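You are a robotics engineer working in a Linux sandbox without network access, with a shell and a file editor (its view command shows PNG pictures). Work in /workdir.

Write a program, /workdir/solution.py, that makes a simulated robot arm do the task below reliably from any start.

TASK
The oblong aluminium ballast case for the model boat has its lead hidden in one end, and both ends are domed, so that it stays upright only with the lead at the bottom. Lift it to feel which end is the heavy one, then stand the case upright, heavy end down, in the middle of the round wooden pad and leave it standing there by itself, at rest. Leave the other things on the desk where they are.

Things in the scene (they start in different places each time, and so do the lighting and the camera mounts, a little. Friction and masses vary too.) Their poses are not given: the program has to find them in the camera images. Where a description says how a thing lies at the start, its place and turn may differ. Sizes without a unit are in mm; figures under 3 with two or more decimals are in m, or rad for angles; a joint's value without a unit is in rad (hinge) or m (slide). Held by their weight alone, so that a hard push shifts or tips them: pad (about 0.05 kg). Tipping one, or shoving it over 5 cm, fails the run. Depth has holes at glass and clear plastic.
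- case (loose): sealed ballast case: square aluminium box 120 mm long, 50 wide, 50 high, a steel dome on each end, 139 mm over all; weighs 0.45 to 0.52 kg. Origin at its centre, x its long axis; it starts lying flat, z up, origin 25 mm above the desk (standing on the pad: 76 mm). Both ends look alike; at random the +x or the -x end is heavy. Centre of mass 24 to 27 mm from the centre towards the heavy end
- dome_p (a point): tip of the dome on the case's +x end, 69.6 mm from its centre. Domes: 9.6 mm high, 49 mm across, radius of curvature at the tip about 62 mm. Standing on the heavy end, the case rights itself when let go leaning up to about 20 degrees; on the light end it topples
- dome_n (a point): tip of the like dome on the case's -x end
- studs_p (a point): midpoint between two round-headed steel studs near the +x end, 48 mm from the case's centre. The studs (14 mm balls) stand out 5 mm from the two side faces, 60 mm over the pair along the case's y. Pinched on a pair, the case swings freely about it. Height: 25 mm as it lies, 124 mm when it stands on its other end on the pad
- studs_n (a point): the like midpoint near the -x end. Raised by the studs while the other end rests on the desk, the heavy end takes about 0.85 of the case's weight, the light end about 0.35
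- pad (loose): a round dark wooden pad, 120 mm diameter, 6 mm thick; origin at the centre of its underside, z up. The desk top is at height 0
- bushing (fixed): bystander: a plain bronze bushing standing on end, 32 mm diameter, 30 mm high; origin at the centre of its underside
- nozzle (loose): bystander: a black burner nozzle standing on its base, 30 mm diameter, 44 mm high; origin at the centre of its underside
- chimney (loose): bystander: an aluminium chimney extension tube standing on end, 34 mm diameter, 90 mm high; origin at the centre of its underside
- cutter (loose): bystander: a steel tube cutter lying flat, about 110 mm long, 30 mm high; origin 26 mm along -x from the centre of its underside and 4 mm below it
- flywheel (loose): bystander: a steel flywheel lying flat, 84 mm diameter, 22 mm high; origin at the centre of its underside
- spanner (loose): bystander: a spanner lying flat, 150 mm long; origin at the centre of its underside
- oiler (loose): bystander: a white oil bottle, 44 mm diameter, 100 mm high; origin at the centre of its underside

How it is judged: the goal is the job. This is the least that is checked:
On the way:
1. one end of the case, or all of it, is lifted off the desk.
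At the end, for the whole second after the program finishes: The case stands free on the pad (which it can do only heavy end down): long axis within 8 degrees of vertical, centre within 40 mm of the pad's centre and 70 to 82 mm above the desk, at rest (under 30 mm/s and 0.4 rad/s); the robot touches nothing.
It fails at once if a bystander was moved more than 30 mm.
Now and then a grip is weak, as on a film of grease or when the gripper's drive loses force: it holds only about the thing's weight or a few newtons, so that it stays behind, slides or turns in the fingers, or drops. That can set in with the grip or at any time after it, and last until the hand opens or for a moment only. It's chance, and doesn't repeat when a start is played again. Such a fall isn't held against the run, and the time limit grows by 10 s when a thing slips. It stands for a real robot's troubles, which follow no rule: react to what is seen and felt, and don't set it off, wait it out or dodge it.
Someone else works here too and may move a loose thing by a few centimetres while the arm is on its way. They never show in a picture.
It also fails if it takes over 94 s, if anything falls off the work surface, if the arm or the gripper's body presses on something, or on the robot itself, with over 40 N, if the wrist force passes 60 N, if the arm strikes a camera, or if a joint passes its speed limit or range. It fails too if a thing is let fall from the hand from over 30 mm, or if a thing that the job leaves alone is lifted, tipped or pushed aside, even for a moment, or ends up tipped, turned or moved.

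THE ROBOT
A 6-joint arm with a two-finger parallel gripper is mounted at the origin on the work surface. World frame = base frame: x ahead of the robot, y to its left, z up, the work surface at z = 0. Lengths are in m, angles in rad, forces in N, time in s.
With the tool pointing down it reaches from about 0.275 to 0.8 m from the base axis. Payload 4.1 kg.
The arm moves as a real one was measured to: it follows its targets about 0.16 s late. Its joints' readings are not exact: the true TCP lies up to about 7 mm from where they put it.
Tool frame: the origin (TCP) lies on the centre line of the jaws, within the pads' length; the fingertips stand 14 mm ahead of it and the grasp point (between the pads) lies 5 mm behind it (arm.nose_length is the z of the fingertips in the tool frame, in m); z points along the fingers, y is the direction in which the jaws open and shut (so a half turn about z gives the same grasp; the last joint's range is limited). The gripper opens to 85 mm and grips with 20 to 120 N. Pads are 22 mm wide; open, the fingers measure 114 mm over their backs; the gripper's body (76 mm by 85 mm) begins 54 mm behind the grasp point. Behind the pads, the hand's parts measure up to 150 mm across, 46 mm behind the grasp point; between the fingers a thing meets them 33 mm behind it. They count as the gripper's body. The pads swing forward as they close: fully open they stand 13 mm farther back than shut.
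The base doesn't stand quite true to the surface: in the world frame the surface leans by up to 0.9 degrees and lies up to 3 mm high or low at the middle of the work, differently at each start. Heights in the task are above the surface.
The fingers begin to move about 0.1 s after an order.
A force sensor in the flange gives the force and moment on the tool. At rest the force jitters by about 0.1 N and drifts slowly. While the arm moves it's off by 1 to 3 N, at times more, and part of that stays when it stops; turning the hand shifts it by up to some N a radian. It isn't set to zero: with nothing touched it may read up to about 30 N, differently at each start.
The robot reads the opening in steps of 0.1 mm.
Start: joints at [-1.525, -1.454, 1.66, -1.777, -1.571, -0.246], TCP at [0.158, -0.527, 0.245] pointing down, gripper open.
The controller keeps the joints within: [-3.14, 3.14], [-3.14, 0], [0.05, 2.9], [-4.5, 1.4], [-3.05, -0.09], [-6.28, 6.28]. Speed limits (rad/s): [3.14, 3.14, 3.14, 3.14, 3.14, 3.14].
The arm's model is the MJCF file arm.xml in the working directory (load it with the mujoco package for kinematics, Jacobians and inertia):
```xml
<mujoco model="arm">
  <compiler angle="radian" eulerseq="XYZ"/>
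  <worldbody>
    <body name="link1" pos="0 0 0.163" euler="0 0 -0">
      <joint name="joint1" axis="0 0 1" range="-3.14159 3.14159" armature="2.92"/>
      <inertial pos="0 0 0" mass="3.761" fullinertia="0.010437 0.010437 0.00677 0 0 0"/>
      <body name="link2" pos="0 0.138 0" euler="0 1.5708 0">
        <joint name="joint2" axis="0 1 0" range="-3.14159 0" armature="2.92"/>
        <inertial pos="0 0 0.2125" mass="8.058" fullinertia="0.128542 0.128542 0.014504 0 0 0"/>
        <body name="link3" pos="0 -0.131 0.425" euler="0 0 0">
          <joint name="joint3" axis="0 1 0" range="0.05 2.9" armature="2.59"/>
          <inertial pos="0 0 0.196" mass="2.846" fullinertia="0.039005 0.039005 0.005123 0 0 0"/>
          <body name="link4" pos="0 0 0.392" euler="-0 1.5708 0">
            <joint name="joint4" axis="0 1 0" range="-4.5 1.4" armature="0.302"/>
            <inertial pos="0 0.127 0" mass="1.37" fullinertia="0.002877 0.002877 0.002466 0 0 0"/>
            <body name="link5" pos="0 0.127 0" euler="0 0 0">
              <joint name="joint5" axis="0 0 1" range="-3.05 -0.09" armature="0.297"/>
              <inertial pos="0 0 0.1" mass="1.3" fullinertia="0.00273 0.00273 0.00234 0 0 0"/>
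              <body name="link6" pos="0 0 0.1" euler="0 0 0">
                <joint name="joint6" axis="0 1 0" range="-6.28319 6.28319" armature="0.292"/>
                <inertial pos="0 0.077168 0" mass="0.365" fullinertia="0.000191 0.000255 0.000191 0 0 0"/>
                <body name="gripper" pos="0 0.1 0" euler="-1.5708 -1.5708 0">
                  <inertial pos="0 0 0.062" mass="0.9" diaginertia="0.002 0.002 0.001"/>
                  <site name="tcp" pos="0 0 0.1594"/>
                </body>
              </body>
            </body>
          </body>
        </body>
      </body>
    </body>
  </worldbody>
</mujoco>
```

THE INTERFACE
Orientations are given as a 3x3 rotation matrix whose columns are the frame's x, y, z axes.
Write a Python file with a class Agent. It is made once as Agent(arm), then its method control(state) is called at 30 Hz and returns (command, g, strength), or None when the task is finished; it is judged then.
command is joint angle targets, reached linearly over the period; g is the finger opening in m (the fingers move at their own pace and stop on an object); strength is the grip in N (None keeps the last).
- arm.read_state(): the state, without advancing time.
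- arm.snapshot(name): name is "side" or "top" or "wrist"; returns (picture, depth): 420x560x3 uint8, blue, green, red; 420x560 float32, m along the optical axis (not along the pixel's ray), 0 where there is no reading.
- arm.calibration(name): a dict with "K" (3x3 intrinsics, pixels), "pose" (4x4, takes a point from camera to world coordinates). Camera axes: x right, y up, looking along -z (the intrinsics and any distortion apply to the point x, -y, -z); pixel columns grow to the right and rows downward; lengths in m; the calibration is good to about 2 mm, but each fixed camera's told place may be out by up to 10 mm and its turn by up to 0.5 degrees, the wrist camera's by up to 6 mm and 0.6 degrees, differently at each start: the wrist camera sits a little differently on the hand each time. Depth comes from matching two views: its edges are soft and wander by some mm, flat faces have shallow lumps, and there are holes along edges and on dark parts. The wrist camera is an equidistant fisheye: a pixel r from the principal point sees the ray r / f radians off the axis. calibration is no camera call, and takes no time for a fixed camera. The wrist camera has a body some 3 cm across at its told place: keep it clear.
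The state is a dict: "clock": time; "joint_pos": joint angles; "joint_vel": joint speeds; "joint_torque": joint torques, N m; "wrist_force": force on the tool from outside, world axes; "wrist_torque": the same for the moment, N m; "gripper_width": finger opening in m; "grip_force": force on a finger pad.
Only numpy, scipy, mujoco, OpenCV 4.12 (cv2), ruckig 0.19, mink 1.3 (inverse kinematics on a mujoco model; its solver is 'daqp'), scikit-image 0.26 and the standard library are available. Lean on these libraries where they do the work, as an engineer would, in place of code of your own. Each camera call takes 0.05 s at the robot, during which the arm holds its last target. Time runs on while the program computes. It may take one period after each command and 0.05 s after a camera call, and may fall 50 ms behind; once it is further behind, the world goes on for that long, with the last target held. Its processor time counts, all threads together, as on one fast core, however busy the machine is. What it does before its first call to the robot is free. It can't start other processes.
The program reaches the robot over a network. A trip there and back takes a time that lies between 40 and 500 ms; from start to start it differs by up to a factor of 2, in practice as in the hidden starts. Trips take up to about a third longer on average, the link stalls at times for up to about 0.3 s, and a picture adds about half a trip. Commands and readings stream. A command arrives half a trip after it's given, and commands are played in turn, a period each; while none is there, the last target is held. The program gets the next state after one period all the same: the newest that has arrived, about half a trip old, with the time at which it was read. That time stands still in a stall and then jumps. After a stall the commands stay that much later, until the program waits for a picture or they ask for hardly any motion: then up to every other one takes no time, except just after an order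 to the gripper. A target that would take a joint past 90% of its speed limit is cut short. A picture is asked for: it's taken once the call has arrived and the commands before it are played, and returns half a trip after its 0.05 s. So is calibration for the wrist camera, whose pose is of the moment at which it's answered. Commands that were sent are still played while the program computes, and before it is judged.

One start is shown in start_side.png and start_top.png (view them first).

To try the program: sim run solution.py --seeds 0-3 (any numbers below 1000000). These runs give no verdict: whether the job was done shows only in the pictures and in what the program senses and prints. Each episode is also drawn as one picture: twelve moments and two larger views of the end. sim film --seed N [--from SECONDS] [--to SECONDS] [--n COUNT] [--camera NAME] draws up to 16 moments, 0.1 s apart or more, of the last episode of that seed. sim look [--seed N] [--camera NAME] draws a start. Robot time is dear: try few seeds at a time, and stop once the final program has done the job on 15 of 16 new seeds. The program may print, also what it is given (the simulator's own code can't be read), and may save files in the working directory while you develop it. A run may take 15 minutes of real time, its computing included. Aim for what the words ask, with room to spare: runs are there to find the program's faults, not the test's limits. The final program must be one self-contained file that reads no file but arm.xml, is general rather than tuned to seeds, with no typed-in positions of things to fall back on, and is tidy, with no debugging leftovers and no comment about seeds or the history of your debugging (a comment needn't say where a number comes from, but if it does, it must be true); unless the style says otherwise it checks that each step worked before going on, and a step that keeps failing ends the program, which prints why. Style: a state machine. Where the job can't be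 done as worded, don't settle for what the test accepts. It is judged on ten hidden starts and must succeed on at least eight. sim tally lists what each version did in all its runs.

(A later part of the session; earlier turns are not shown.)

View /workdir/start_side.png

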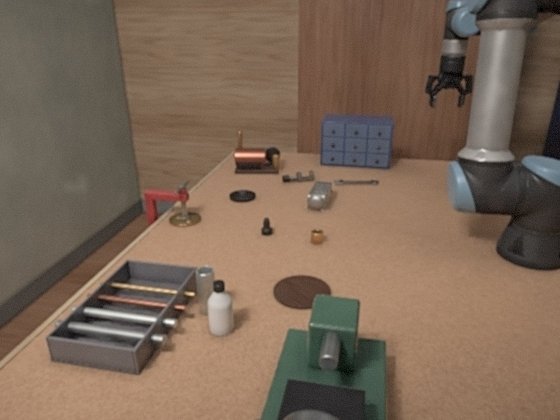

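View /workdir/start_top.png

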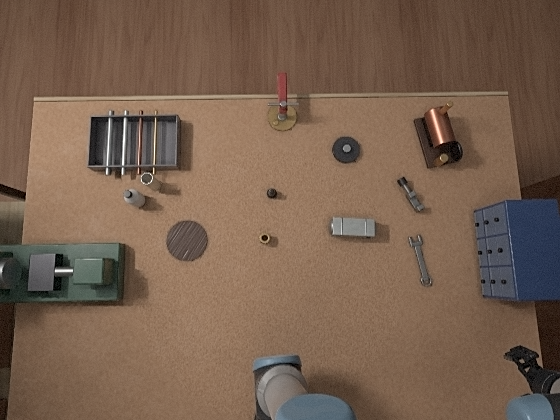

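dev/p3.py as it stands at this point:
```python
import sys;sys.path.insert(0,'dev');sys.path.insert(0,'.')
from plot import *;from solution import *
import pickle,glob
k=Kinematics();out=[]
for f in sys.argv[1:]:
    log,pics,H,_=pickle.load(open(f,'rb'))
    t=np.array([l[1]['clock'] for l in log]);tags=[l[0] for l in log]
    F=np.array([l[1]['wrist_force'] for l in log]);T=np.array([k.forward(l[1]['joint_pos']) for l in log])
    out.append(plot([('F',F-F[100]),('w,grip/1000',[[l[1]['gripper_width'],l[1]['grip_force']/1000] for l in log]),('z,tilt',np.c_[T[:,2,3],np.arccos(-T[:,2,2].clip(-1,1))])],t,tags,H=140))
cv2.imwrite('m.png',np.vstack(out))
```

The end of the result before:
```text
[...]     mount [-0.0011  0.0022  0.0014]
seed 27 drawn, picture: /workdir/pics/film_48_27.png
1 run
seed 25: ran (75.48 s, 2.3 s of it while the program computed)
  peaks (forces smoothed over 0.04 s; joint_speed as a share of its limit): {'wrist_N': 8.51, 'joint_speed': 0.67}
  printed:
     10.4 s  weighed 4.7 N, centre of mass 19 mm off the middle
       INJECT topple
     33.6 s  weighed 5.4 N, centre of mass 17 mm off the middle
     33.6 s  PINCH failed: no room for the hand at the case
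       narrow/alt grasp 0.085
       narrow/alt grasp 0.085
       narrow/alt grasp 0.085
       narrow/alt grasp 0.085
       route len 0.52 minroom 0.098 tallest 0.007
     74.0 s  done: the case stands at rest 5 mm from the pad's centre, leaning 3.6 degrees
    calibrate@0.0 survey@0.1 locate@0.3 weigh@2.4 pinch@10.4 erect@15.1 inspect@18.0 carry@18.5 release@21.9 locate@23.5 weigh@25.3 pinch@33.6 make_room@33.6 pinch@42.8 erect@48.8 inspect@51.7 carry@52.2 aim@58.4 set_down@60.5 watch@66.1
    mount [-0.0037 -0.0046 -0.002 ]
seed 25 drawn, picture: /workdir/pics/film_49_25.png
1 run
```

```bash
cd /workdir; awk 'length>105{print FILENAME": "FNR": "length}' solution.py; python - <<'E'
import re,collections
s=open('solution.py').read()
for n in set(re.findall(r'def (\w+)',s)+re.findall(r'^([A-Z_]+) =',s,re.M)+re.findall(r'self\.(\w+) =',s)):
    if len(re.findall(r'\b'+n+r'\b',s,re.I))<2:print('unused?',n)
E
sed -n 1,85p solution.py; wc -l solution.py; sim run solution.py --seeds 100-107
```

```text
solution.py: 693: 108
solution.py: 799: 108
solution.py: 832: 107
solution.py: 865: 111
solution.py: 911: 109
solution.py: 1049: 106
"""Stand the ballast case, heavy end down, in the middle of the wooden pad.

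The case is lifted by its middle, where the moment at the wrist tells which end is heavy. It is
then pinched by the studs of the light end and raised until it hangs, carried round the bystanders,
made plumb over the pad, lowered until the pad takes its weight, let go, and watched until it is
at rest.

Agent is a state machine. Each state is a generator that yields once per control period and
returns the next state; a state whose check fails raises StepFailed, which names the state to
resume from.
"""
from collections import Counter, deque
from enum import Enum, auto
from itertools import cycle, product

import cv2
import mink
import mujoco
import numpy as np
import ruckig
from scipy import ndimage
from scipy.optimize import least_squares
from scipy.spatial.transform import Rotation
from skimage.graph import route_through_array

PERIOD = 1 / 30
UP = np.array([0.0, 0.0, 1.0])

# The case and the wooden pad
HALF_BOX = np.array([0.060, 0.025, 0.025])
DOME = np.array([0.0096, 0.0245, 0.0245])
HALF_LENGTH = HALF_BOX[0] + DOME[0]
STUD = 0.048
PAD_RADIUS = 0.060
PAD_THICKNESS = 0.006

# The hand; positions are in the tool frame
OPEN = 0.085
SHUT = 0.030
FINGER_HALF_WIDTH = 0.011
FINGER_HEEL = -0.0365       # z of the finger pads' rear ends when fully open
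GRIP_DEPTH = -0.005         # z at which the case's axis is gripped
WRIST_TO_TCP = 0.26
MIN_HELD_WIDTH = 0.045
MIN_STUD_WIDTH = 0.054
LIGHT_GRIP = 20.0           # lets the case swing on its studs, and slide if it is pressed down
FIRM_GRIP = 80.0

# Heights above the desk
VIEW_HEIGHT = 0.22          # of the TCP, for a wide view
OVER_STANDING = 0.19        # of the TCP, just clear of a standing case
OVER_LYING = 0.08           # of the TCP, just clear of a lying case
WEIGH_GAP = 0.012           # of the case when it is held by its middle
CARRY_GAP = 0.04            # of the hanging case's lower end

BUMP_FORCE = 15.0
TOUCH_FORCE = 3.5
MAX_HAND_TILT = np.radians(60)
MAX_FAILURES = 4            # of any one state
LAST_CORRECTION = 65.0      # later than this there is no time to move a standing case again


class State(Enum):
    CALIBRATE = auto()
    SURVEY = auto()
    LOCATE = auto()
    WEIGH = auto()
    MAKE_ROOM = auto()
    PINCH = auto()
    ERECT = auto()
    INSPECT = auto()
    CARRY = auto()
    AIM = auto()
    SET_DOWN = auto()
    LAY_DOWN = auto()
    RELEASE = auto()
    WATCH = auto()
    PICK_UP = auto()
    DONE = auto()


class StepFailed(Exception):
    def __init__(self, reason, resume):
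        super().__init__(reason)
        self.resume = resume
1118 solution.py
seed 100: ran (37.73 s, 1.07 s of it while the program computed)
  peaks (forces smoothed over 0.04 s; joint_speed as a share of its limit): {'wrist_N': 5.35, 'joint_speed': 0.56}
  printed:
     10.2 s  weighed 5.2 N, centre of mass 23 mm off the middle
     36.3 s  done: the case stands at rest 2 mm from the pad's centre, leaning 4.2 degrees
seed 101: ran (43.38 s, 1.22 s of it while the program computed)
  peaks (forces smoothed over 0.04 s; joint_speed as a share of its limit): {'wrist_N': 8.32, 'joint_speed': 0.69}
  printed:
     11.2 s  weighed 4.1 N, centre of mass 40 mm off the middle
     42.0 s  done: the case stands at rest 4 mm from the pad's centre, leaning 3.9 degrees
seed 102: ran (38.15 s, 1.05 s of it while the program computed)
  peaks (forces smoothed over 0.04 s; joint_speed as a share of its limit): {'wrist_N': 8.05, 'joint_speed': 0.69}; upsets: ['pad was moved 26 mm at 3.6 s']
  printed:
     10.3 s  weighed 5.6 N, centre of mass 20 mm off the middle
     36.8 s  done: the case stands at rest 4 mm from the pad's centre, leaning 3.3 degrees
seed 103: ran (39.34 s, 1.06 s of it while the program computed)
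  peaks (forces smoothed over 0.04 s; joint_speed as a share of its limit): {'wrist_N': 6.79, 'joint_speed': 0.35}; upsets: ['pad was moved 18 mm at 1.7 s']
  printed:
     10.9 s  weighed 5.1 N, centre of mass 22 mm off the middle
     37.9 s  done: the case stands at rest 2 mm from the pad's centre, leaning 4.1 degrees
seed 104: ran (40.1 s, 1.28 s of it while the program computed)
  peaks (forces smoothed over 0.04 s; joint_speed as a share of its limit): {'wrist_N': 7.47, 'joint_speed': 0.69}
  printed:
     10.6 s  weighed 5.1 N, centre of mass 23 mm off the middle
     38.7 s  done: the case stands at rest 5 mm from the pad's centre, leaning 3.8 degrees
seed 105: ran (40.9 s, 1.12 s of it while the program computed)
  peaks (forces smoothed over 0.04 s; joint_speed as a share of its limit): {'wrist_N': 7.02, 'joint_speed': 0.69}; upsets: ['pad was moved 29 mm at 25.6 s']
  printed:
     10.7 s  weighed 5.4 N, centre of mass 20 mm off the middle
     39.5 s  done: the case stands at rest 3 mm from the pad's centre, leaning 3.1 degrees
seed 106: ran (45.04 s, 1.49 s of it while the program computed)
  peaks (forces smoothed over 0.04 s; joint_speed as a share of its limit): {'wrist_N': 6.58, 'joint_speed': 0.69}
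  printed:
     10.9 s  weighed 5.3 N, centre of mass 22 mm off the middle
     43.6 s  done: the case stands at rest 5 mm from the pad's centre, leaning 3.8 degrees
seed 107: ran (39.95 s, 1.57 s of it while the program computed)
  peaks (forces smoothed over 0.04 s; joint_speed as a share of its limit): {'wrist_N': 6.35, 'joint_speed': 0.69}
  printed:
     10.6 s  weighed 4.7 N, centre of mass 28 mm off the middle
     38.5 s  done: the case stands at rest 3 mm from the pad's centre, leaning 4.4 degrees
seed 100 drawn, picture: /workdir/pics/film_57_100.png
seed 101 drawn, picture: /workdir/pics/film_57_101.png
seed 102 drawn, picture: /workdir/pics/film_57_102.png
seed 103 drawn, picture: /workdir/pics/film_57_103.png
seed 104 drawn, picture: /workdir/pics/film_57_104.png
seed 105 drawn, picture: /workdir/pics/film_57_105.png
seed 106 drawn, picture: /workdir/pics/film_57_106.png
seed 107 drawn, picture: /workdir/pics/film_57_107.png
8 run
```

```bash
cd /workdir; grep -nE "^\s*(def|class) |# ----" solution.py | awk '{printf "%s ", $0; if (NR%3==0) print ""}' | sed 's/  */ /g' | cut -c1-220; grep -oE "def \w+" solution.py | sort | uniq -d
cat > dev/sheet.py <<'E'
import cv2,sys,numpy as np
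T=[]
for f in sys.argv[1:]:
    I=cv2.imread(f);a=cv2.resize(I[60:225,0:300],(400,220));b=cv2.resize(I[510:675,900:1200],(400,220))
    T.append(np.hstack([a,b,cv2.resize(I[675:,:600],(293,220))]))
cv2.imwrite('m.png',np.vstack([np.hstack(T[i:i+2]) for i in range(0,len(T),2)]))
E
python dev/sheet.py pics/film_57_*
```

View /workdir/m.png

```text
63:class State(Enum): 82:class StepFailed(Exception): 83: def __init__(self, reason, resume): 
88:# ---------------------------------------------------------------------------------- geometry 90:def unit(v): 94:def wrap(angle): 
98:def angle_between(a, b): 102:def rotation(rotvec): 106:def frame(position, orientation): 
112:def axes(x, z): 118:def shifted(pose, offset): 122:def to_world(pose, points): 
126:def to_local(pose, points): 130:def between(start, end, share): 136:def in_reach(points): 
141:def box_points(low, high, step=0.006): 146:def grasp_at(point, ahead, approach): 151:def extent(cosine): 
158:def raising_offset(elevation): 166:# ------------------------------------------------------------------------------------ motion 168:def plan_profile(start, end, speed, acceleration): 
182:class Kinematics: 186: def __init__(self): 191: def forward(self, joints): 
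195: def inverse(self, pose, joints): 207: def inverse_far(self, pose, joints): 220:# -------------------------------------------------------------------------------- perception 
222:class Grid: 230: def covers(cls, points): 235: def cells(cls, points): 
241: def highest(cls, points, values): 248: def distances(cls, position): 252:class Desk: 
255: def __init__(self, points): 264: def height(self, points): 267: def point(self, position, height): 
271:class Camera: 272: def __init__(self, calibration, fisheye): 284: def points(self, depth): 
287: def solid(self, depth): 295:class View: 298: def __init__(self, points, red): 
305:def peak(values): 311:def mount_error(points): 328:def case_distance(local): 
339:def thinned(points, spacing=0.004): 346:class Case: 349: def __init__(self, points, guess, desk): 
350: def pose_of(change): 353: def residuals(change): 372: def faces_towards(self, direction): 
377: def spans(self, length, width): 383: def shows_studs_on_top(self, points): 388: def end(self, direction): 
393:def find_case(view): 422:def find_held_case(view, hand, guesses): 439:def pad_scores(view, from_afar): 
453: def ring_mean(inside, outside): 466:def find_pad(view, from_afar=False): 476:class Surroundings: 
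479: def __init__(self): 484: def heights_without(case, view, margin): 488: def set_rough(self, view, case): 
492: def refine(self, view, case): 499: def heights(self): 502: def tallest(self, positions, radius): 
507: def bare(self, points): 510: def clear_of(self, points, desk): 515: def route(self, start, end): 
526:# ------------------------------------------------------------------------------------- agent 528:class Agent: 529: def __init__(self, arm): 
549: def control(self, state): 559: def run(self): 573: def report(self, text): 
576: # ---- states 578: def calibrate(self): 588: def survey(self): 
607: def locate(self): 614: def weigh(self): 636: def make_room(self): 
650: def pinch(self): 659: def erect(self): 664: def inspect(self): 
683: def carry(self): 691: def pose_at(share, twist): 708: def aim(self): 
726: def set_down(self): 737: def touched(): 759: def lay_down(self): 
767: def pose_at(share): 776: def release(self): 782: def watch(self): 
808: def pick_up(self): 815: # ---- seeing 817: def view_from_above(self, position, headings, offset): 
826: def take_view(self): 840: def note(self, case): 847: def look_at_case(self, resume, pause=0.3): 
857: def held_case(self, guesses): 861: def look_at_held_case(self): 875: # ---- feeling and gripping 
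877: def feel(self): 885: def grip(self, strength): 889: def stopped(): 
898: def holding(self): 901: def check_grip(self): 909: def open_hand(self): 
914: def put_back(self, grasp): 923: def let_go(self): 931: def reach_for(self, grasps, hover_height, if_crowded=State.LOCATE): 
958: def bumped(): 969: # ---- planning 971: def middle_grasps(self): 
977: def end_grasps(self, offset=0.0): 989: def top_grasps(self): 994: def choose_grasp(self, grasps): 
1002: def way_to_room(self, grasp): 1020: def can_take(self, pose, opening=OPEN): 1036: def erecting_path(self, grasp): 
1046: def pose_at(share): 1053: def hand_for(self, case, position, gap): 1059: def plumb_pose(self, case): 
1063: # ---- moving; a move ends early and returns True once its condition `until` holds 1066: def hand(self): 1070: def wait(self, seconds, until=None): 
1073: def settle(self): 1079: def play(self, targets, until=None): 1087: def follow(self, pose_at, length, speed, until=None): 
1099: def move(self, pose, speed, until=None): 1105: def rise_to(self, height): 1110: def travel(self, pose): 
1117: def travel_joints(self, joints): 
def __init__
def pose_at
```

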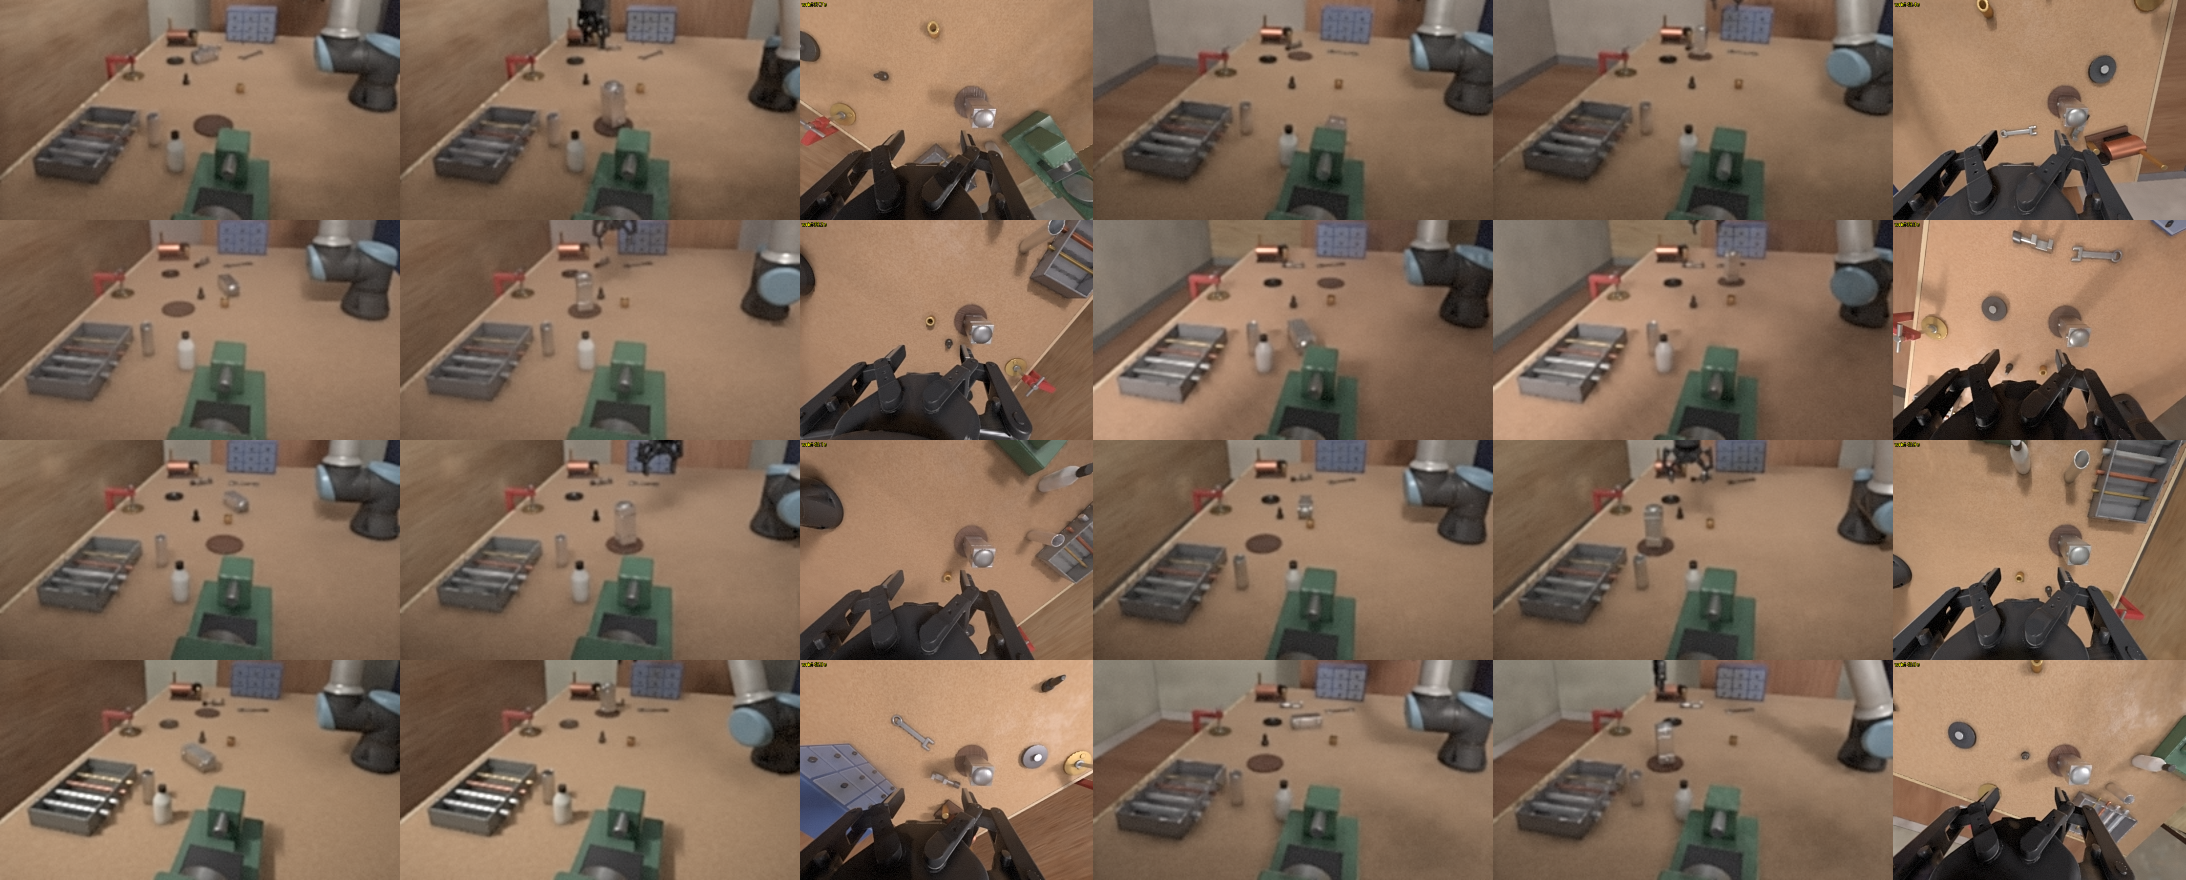

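```bash
cd /workdir; sim run solution.py --seeds 108-115 | tee out.txt; python dev/sheet.py $(grep -o "/workdir/pics/film.*png" out.txt); sim tally | tail -20
```

View /workdir/m.png

```text
seed 108: ran (40.9 s, 1.23 s of it while the program computed)
  peaks (forces smoothed over 0.04 s; joint_speed as a share of its limit): {'wrist_N': 8.66, 'joint_speed': 0.36}; upsets: ['pad was moved 27 mm at 22.5 s']
  printed:
     10.4 s  weighed 4.7 N, centre of mass 24 mm off the middle
     39.5 s  done: the case stands at rest 4 mm from the pad's centre, leaning 3.8 degrees
seed 109: ran (37.22 s, 0.95 s of it while the program computed)
  peaks (forces smoothed over 0.04 s; joint_speed as a share of its limit): {'wrist_N': 5.93, 'joint_speed': 0.69}
  printed:
     10.8 s  weighed 5.0 N, centre of mass 21 mm off the middle
     35.8 s  done: the case stands at rest 1 mm from the pad's centre, leaning 3.8 degrees
seed 110: ran (39.78 s, 1.03 s of it while the program computed)
  peaks (forces smoothed over 0.04 s; joint_speed as a share of its limit): {'wrist_N': 7.04, 'joint_speed': 0.48}
  printed:
     10.9 s  weighed 5.1 N, centre of mass 26 mm off the middle
     38.4 s  done: the case stands at rest 2 mm from the pad's centre, leaning 4.1 degrees
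seed 111: ran (41.26 s, 1.25 s of it while the program computed)
  peaks (forces smoothed over 0.04 s; joint_speed as a share of its limit): {'wrist_N': 11.02, 'joint_speed': 0.34}
  printed:
     10.4 s  weighed 5.2 N, centre of mass 25 mm off the middle
     39.8 s  done: the case stands at rest 2 mm from the pad's centre, leaning 3.9 degrees
seed 112: ran (38.09 s, 1.08 s of it while the program computed)
  peaks (forces smoothed over 0.04 s; joint_speed as a share of its limit): {'wrist_N': 10.04, 'joint_speed': 0.35}
  printed:
     10.2 s  weighed 4.6 N, centre of mass 24 mm off the middle
     36.7 s  done: the case stands at rest 0 mm from the pad's centre, leaning 4.0 degrees
seed 113: ran (37.69 s, 1.03 s of it while the program computed)
  peaks (forces smoothed over 0.04 s; joint_speed as a share of its limit): {'wrist_N': 6.69, 'joint_speed': 0.6}
  printed:
     10.4 s  weighed 5.2 N, centre of mass 22 mm off the middle
     36.3 s  done: the case stands at rest 3 mm from the pad's centre, leaning 3.8 degrees
seed 114: ran (40.75 s, 1.27 s of it while the program computed)
  peaks (forces smoothed over 0.04 s; joint_speed as a share of its limit): {'wrist_N': 5.2, 'joint_speed': 0.69}
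  printed:
     10.7 s  weighed 5.7 N, centre of mass 28 mm off the middle
     39.3 s  done: the case stands at rest 3 mm from the pad's centre, leaning 4.0 degrees
seed 115: ran (40.49 s, 1.0 s of it while the program computed)
  peaks (forces smoothed over 0.04 s; joint_speed as a share of its limit): {'wrist_N': 27.87, 'joint_speed': 0.69}
  printed:
     11.1 s  weighed 5.2 N, centre of mass 23 mm off the middle
     39.1 s  done: the case stands at rest 1 mm from the pad's centre, leaning 3.6 degrees
seed 108 drawn, picture: /workdir/pics/film_65_108.png
seed 109 drawn, picture: /workdir/pics/film_65_109.png
seed 110 drawn, picture: /workdir/pics/film_65_110.png
seed 111 drawn, picture: /workdir/pics/film_65_111.png
seed 112 drawn, picture: /workdir/pics/film_65_112.png
seed 113 drawn, picture: /workdir/pics/film_65_113.png
seed 114 drawn, picture: /workdir/pics/film_65_114.png
seed 115 drawn, picture: /workdir/pics/film_65_115.png
8 run
versions 1-4: 13 runs
version 5, dev/b.py: 1 runs, on seeds 6; peak wrist force 9 N, highest fall 0 mm, largest shift of a thing to be left alone 356 mm
version 6, dev/a.py: 2 runs, on seeds 4,7; peak wrist force 7 N, highest fall 23 mm, largest shift of a thing to be left alone 421 mm
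version 7, dev/b.py: 1 runs, on seeds 8; peak wrist force 9 N, highest fall 26 mm, largest shift of a thing to be left alone 434 mm
version 8, dev/c.py: 2 runs, on seeds 7-8; peak wrist force 9 N, highest fall 25 mm, largest shift of a thing to be left alone 541 mm
version 9, dev/c.py: 2 runs, on seeds 7-8; peak wrist force 9 N, highest fall 24 mm, largest shift of a thing to be left alone 543 mm
version 10, dev/c2.py: 1 runs, on seeds 9; peak wrist force 7 N, highest fall 3 mm, largest shift of a thing to be left alone 524 mm
version 11, dev/s.py: 20 runs, on seeds 20-39; peak wrist force 0 N, highest fall 0 mm, largest shift of a thing to be left alone 0 mm
version 12, dev/d.py: 1 runs, on seeds 10; peak wrist force 6 N, highest fall 2 mm, largest shift of a thing to be left alone 290 mm
version 13, dev/t.py: 4 runs, on seeds 24,27-29; peak wrist force 8 N, highest fall 0 mm, largest shift of a thing to be left alone 477 mm
version 14, dev/t.py: 1 runs, on seeds 27; peak wrist force 5 N, highest fall 0 mm, largest shift of a thing to be left alone 622 mm
version 15, dev/c.py: 1 runs, on seeds 25; peak wrist force 8 N, highest fall 30 mm, largest shift of a thing to be left alone 422 mm
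version 16, solution.py as it stands: 16 runs, on seeds 100-115; peak wrist force 28 N, highest fall 2 mm, largest shift of a thing to be left alone 738 mm
```

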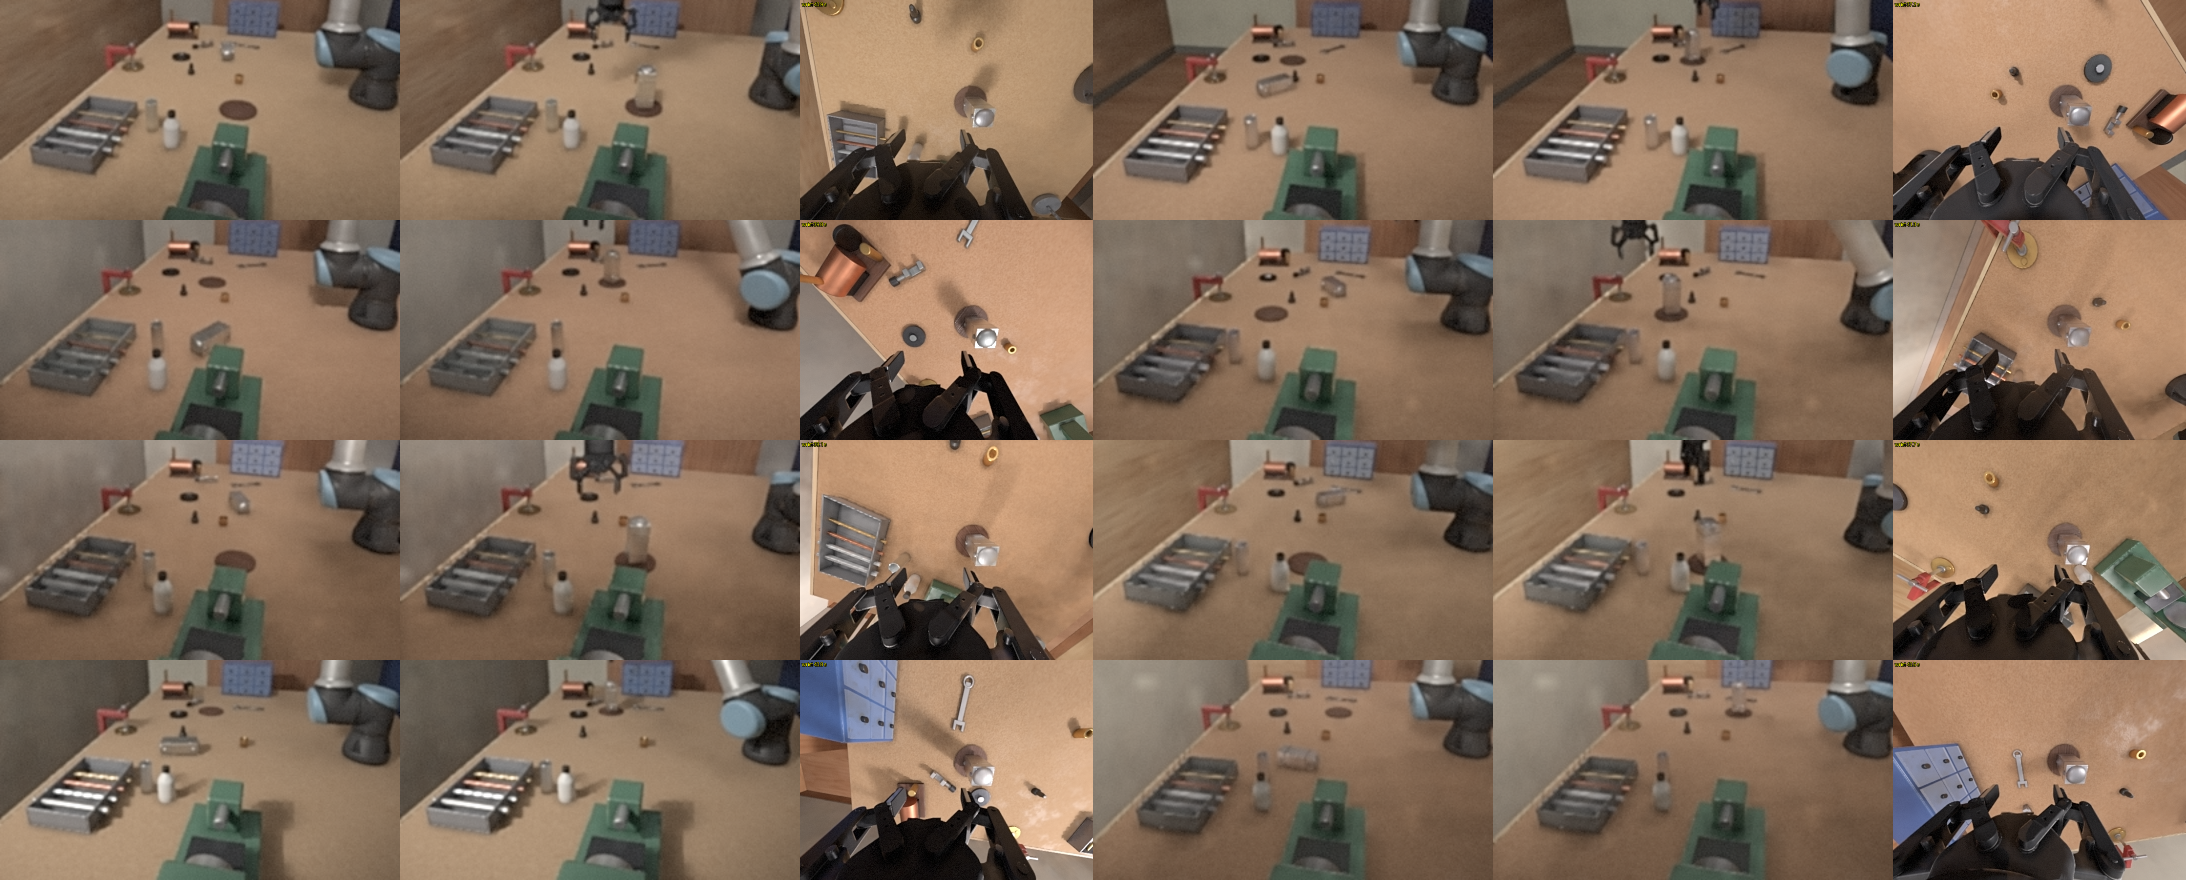

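```bash
cd /workdir; rm -f data/r_*; cat solution.py - > dev/w.py <<'E'

Base=Agent
class Agent(Base):
    def pinch(s):
        yield
        return State.DONE
E
for s in $(seq 100 115); do sim film --seed $s --from 0 --to 100 --n 2 --camera top; done | grep -o "/workdir.*png" > tops.txt; sim film --seed 115 --from 27 --to 36 --n 16 --camera wrist
sim run dev/w.py --seeds 106; cat solution.py dev/hooks.py > dev/t.py; sim run dev/t.py --seeds 115; sim tally | tail -3; python dev/p3.py data/r_*
python - <<'E'
import cv2,numpy as np
I=[cv2.imread(f.strip()) for f in open('tops.txt')];print(I[0].shape,len(I))
E
```

View /workdir/m.png

```text
picture: /workdir/pics/part_18_115.png
seed 106: ran (12.27 s, 0.22 s of it while the program computed)
  peaks (forces smoothed over 0.04 s; joint_speed as a share of its limit): {'wrist_N': 4.81, 'joint_speed': 0.35}
  printed:
     10.9 s  weighed 5.3 N, centre of mass 22 mm off the middle
seed 106 drawn, picture: /workdir/pics/film_66_106.png
1 run
seed 115: ran (39.56 s, 1.12 s of it while the program computed)
  peaks (forces smoothed over 0.04 s; joint_speed as a share of its limit): {'wrist_N': 6.57, 'joint_speed': 0.69}
  printed:
     11.1 s  weighed 5.3 N, centre of mass 23 mm off the middle
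       route len 0.57 minroom 0.103 tallest 0.005
     38.1 s  done: the case stands at rest 6 mm from the pad's centre, leaning 4.0 degrees
    calibrate@0.1 survey@0.1 locate@0.3 weigh@3.4 pinch@11.1 erect@17.4 inspect@20.3 carry@20.9 aim@27.5 set_down@29.5 watch@34.6
    mount [ 0.0011 -0.0013  0.0058]
seed 115 drawn, picture: /workdir/pics/film_67_115.png
1 run
version 15, dev/c.py: 1 runs, on seeds 25; peak wrist force 8 N, highest fall 30 mm, largest shift of a thing to be left alone 422 mm
version 16, solution.py as it stands: 16 runs, on seeds 100-115; peak wrist force 28 N, highest fall 2 mm, largest shift of a thing to be left alone 738 mm
version 17, dev/w.py: 1 runs, on seeds 106; peak wrist force 5 N, highest fall 0 mm, largest shift of a thing to be left alone 0 mm
(450, 1200, 3) 16
```

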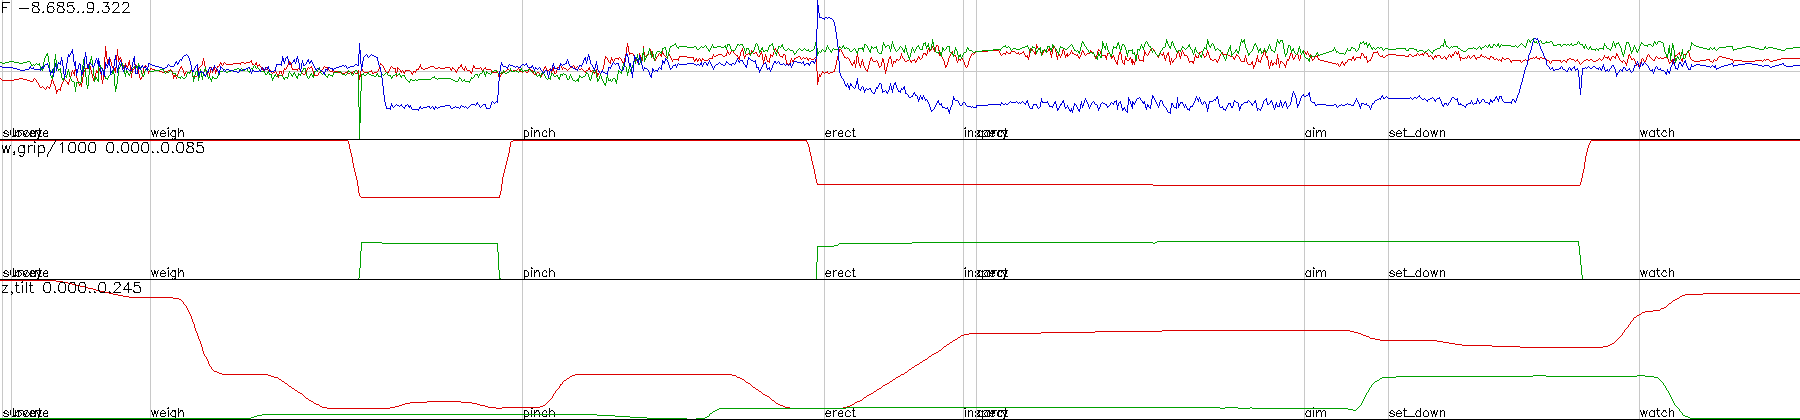

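```bash
cd /workdir; python - <<'E'
import cv2,numpy as np
T=[]
for f in open('tops.txt'):
    I=cv2.imread(f.strip());a,b=[cv2.cvtColor(x,cv2.COLOR_BGR2GRAY) for x in(I[:,:600],I[:,600:])]
    T.append(np.dstack([a,a,b])[70:350,70:570])
cv2.imwrite('m2.png',np.vstack([np.hstack(T[i:i+4]) for i in range(0,16,4)]))
E
sim tally | tail -1
```

View /workdir/m2.png

View /workdir/pics/part_18_115.png

```text
version 17, dev/w.py: 1 runs, on seeds 106; peak wrist force 5 N, highest fall 0 mm, largest shift of a thing to be left alone 0 mm
```

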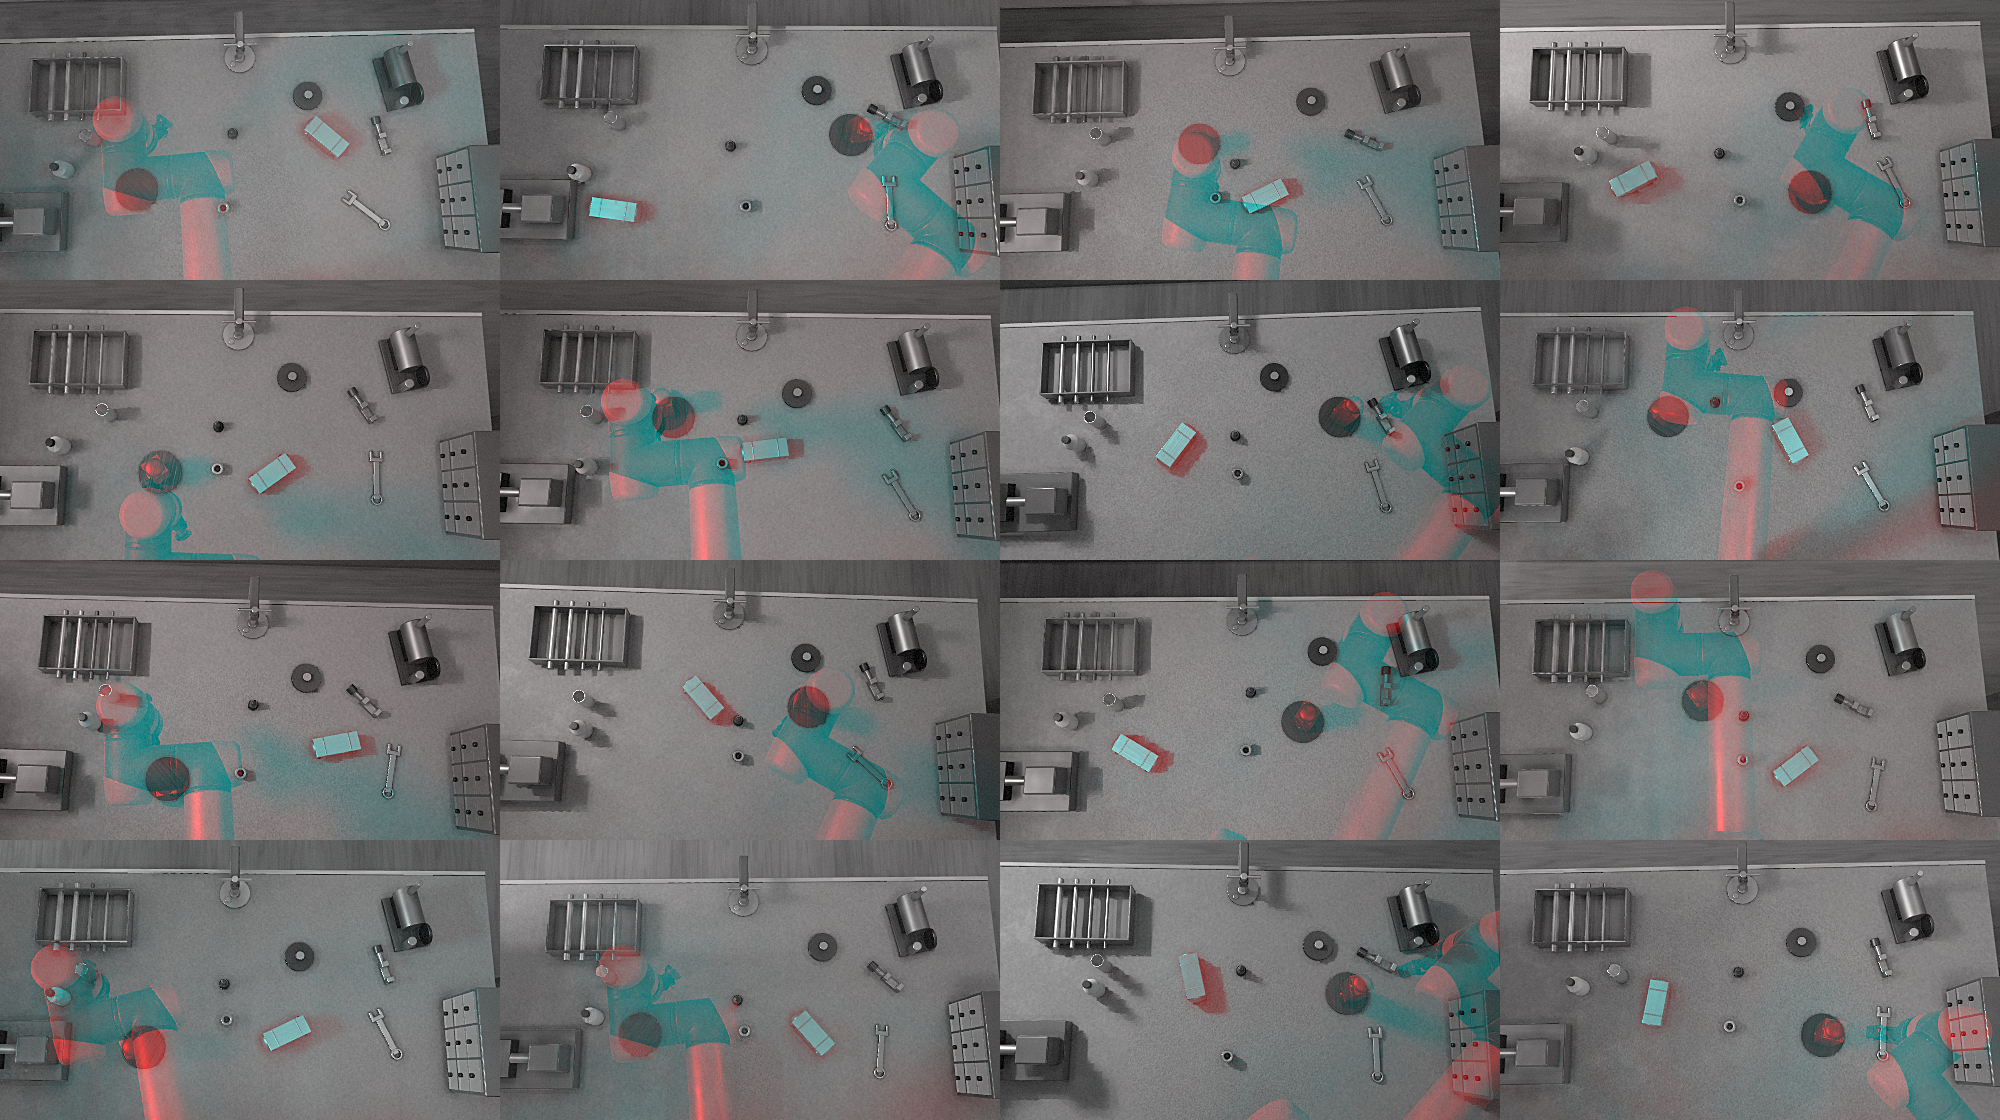

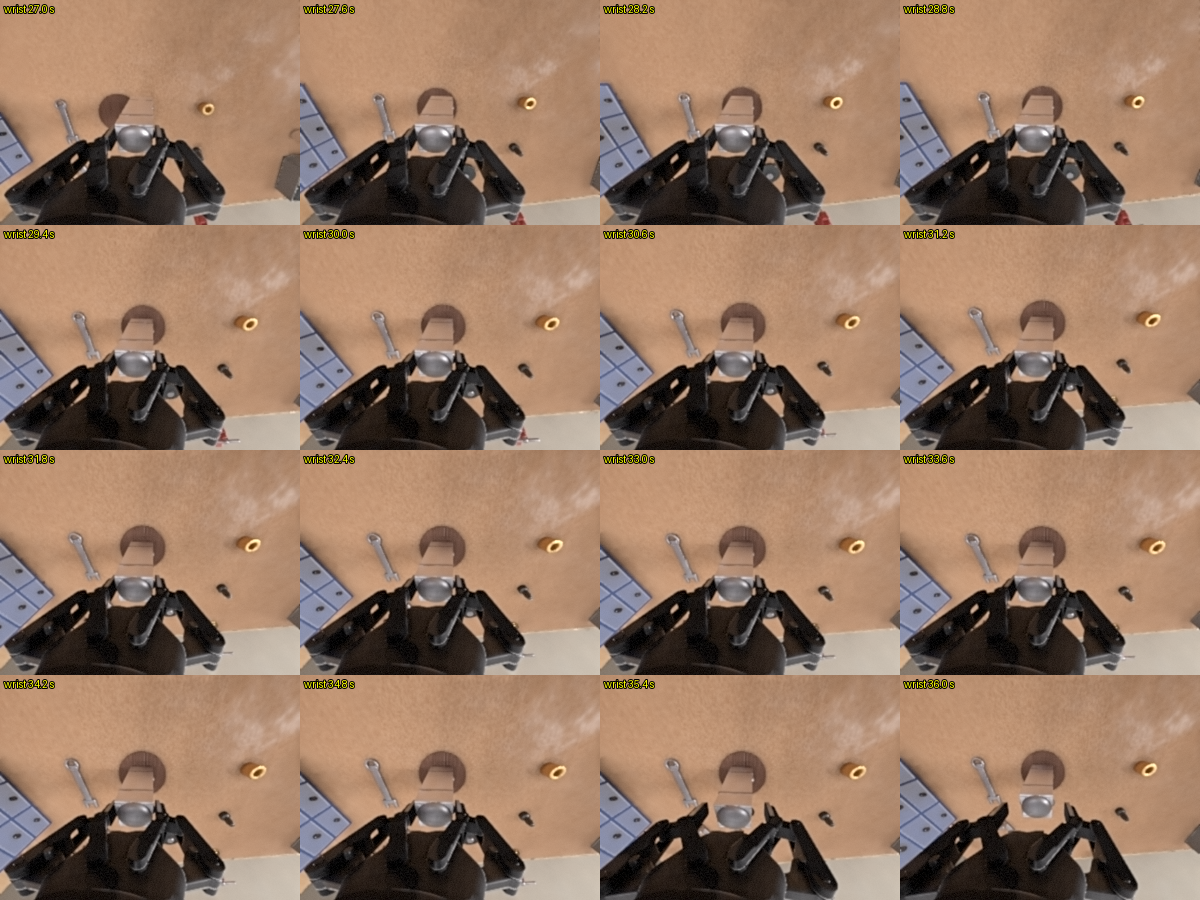

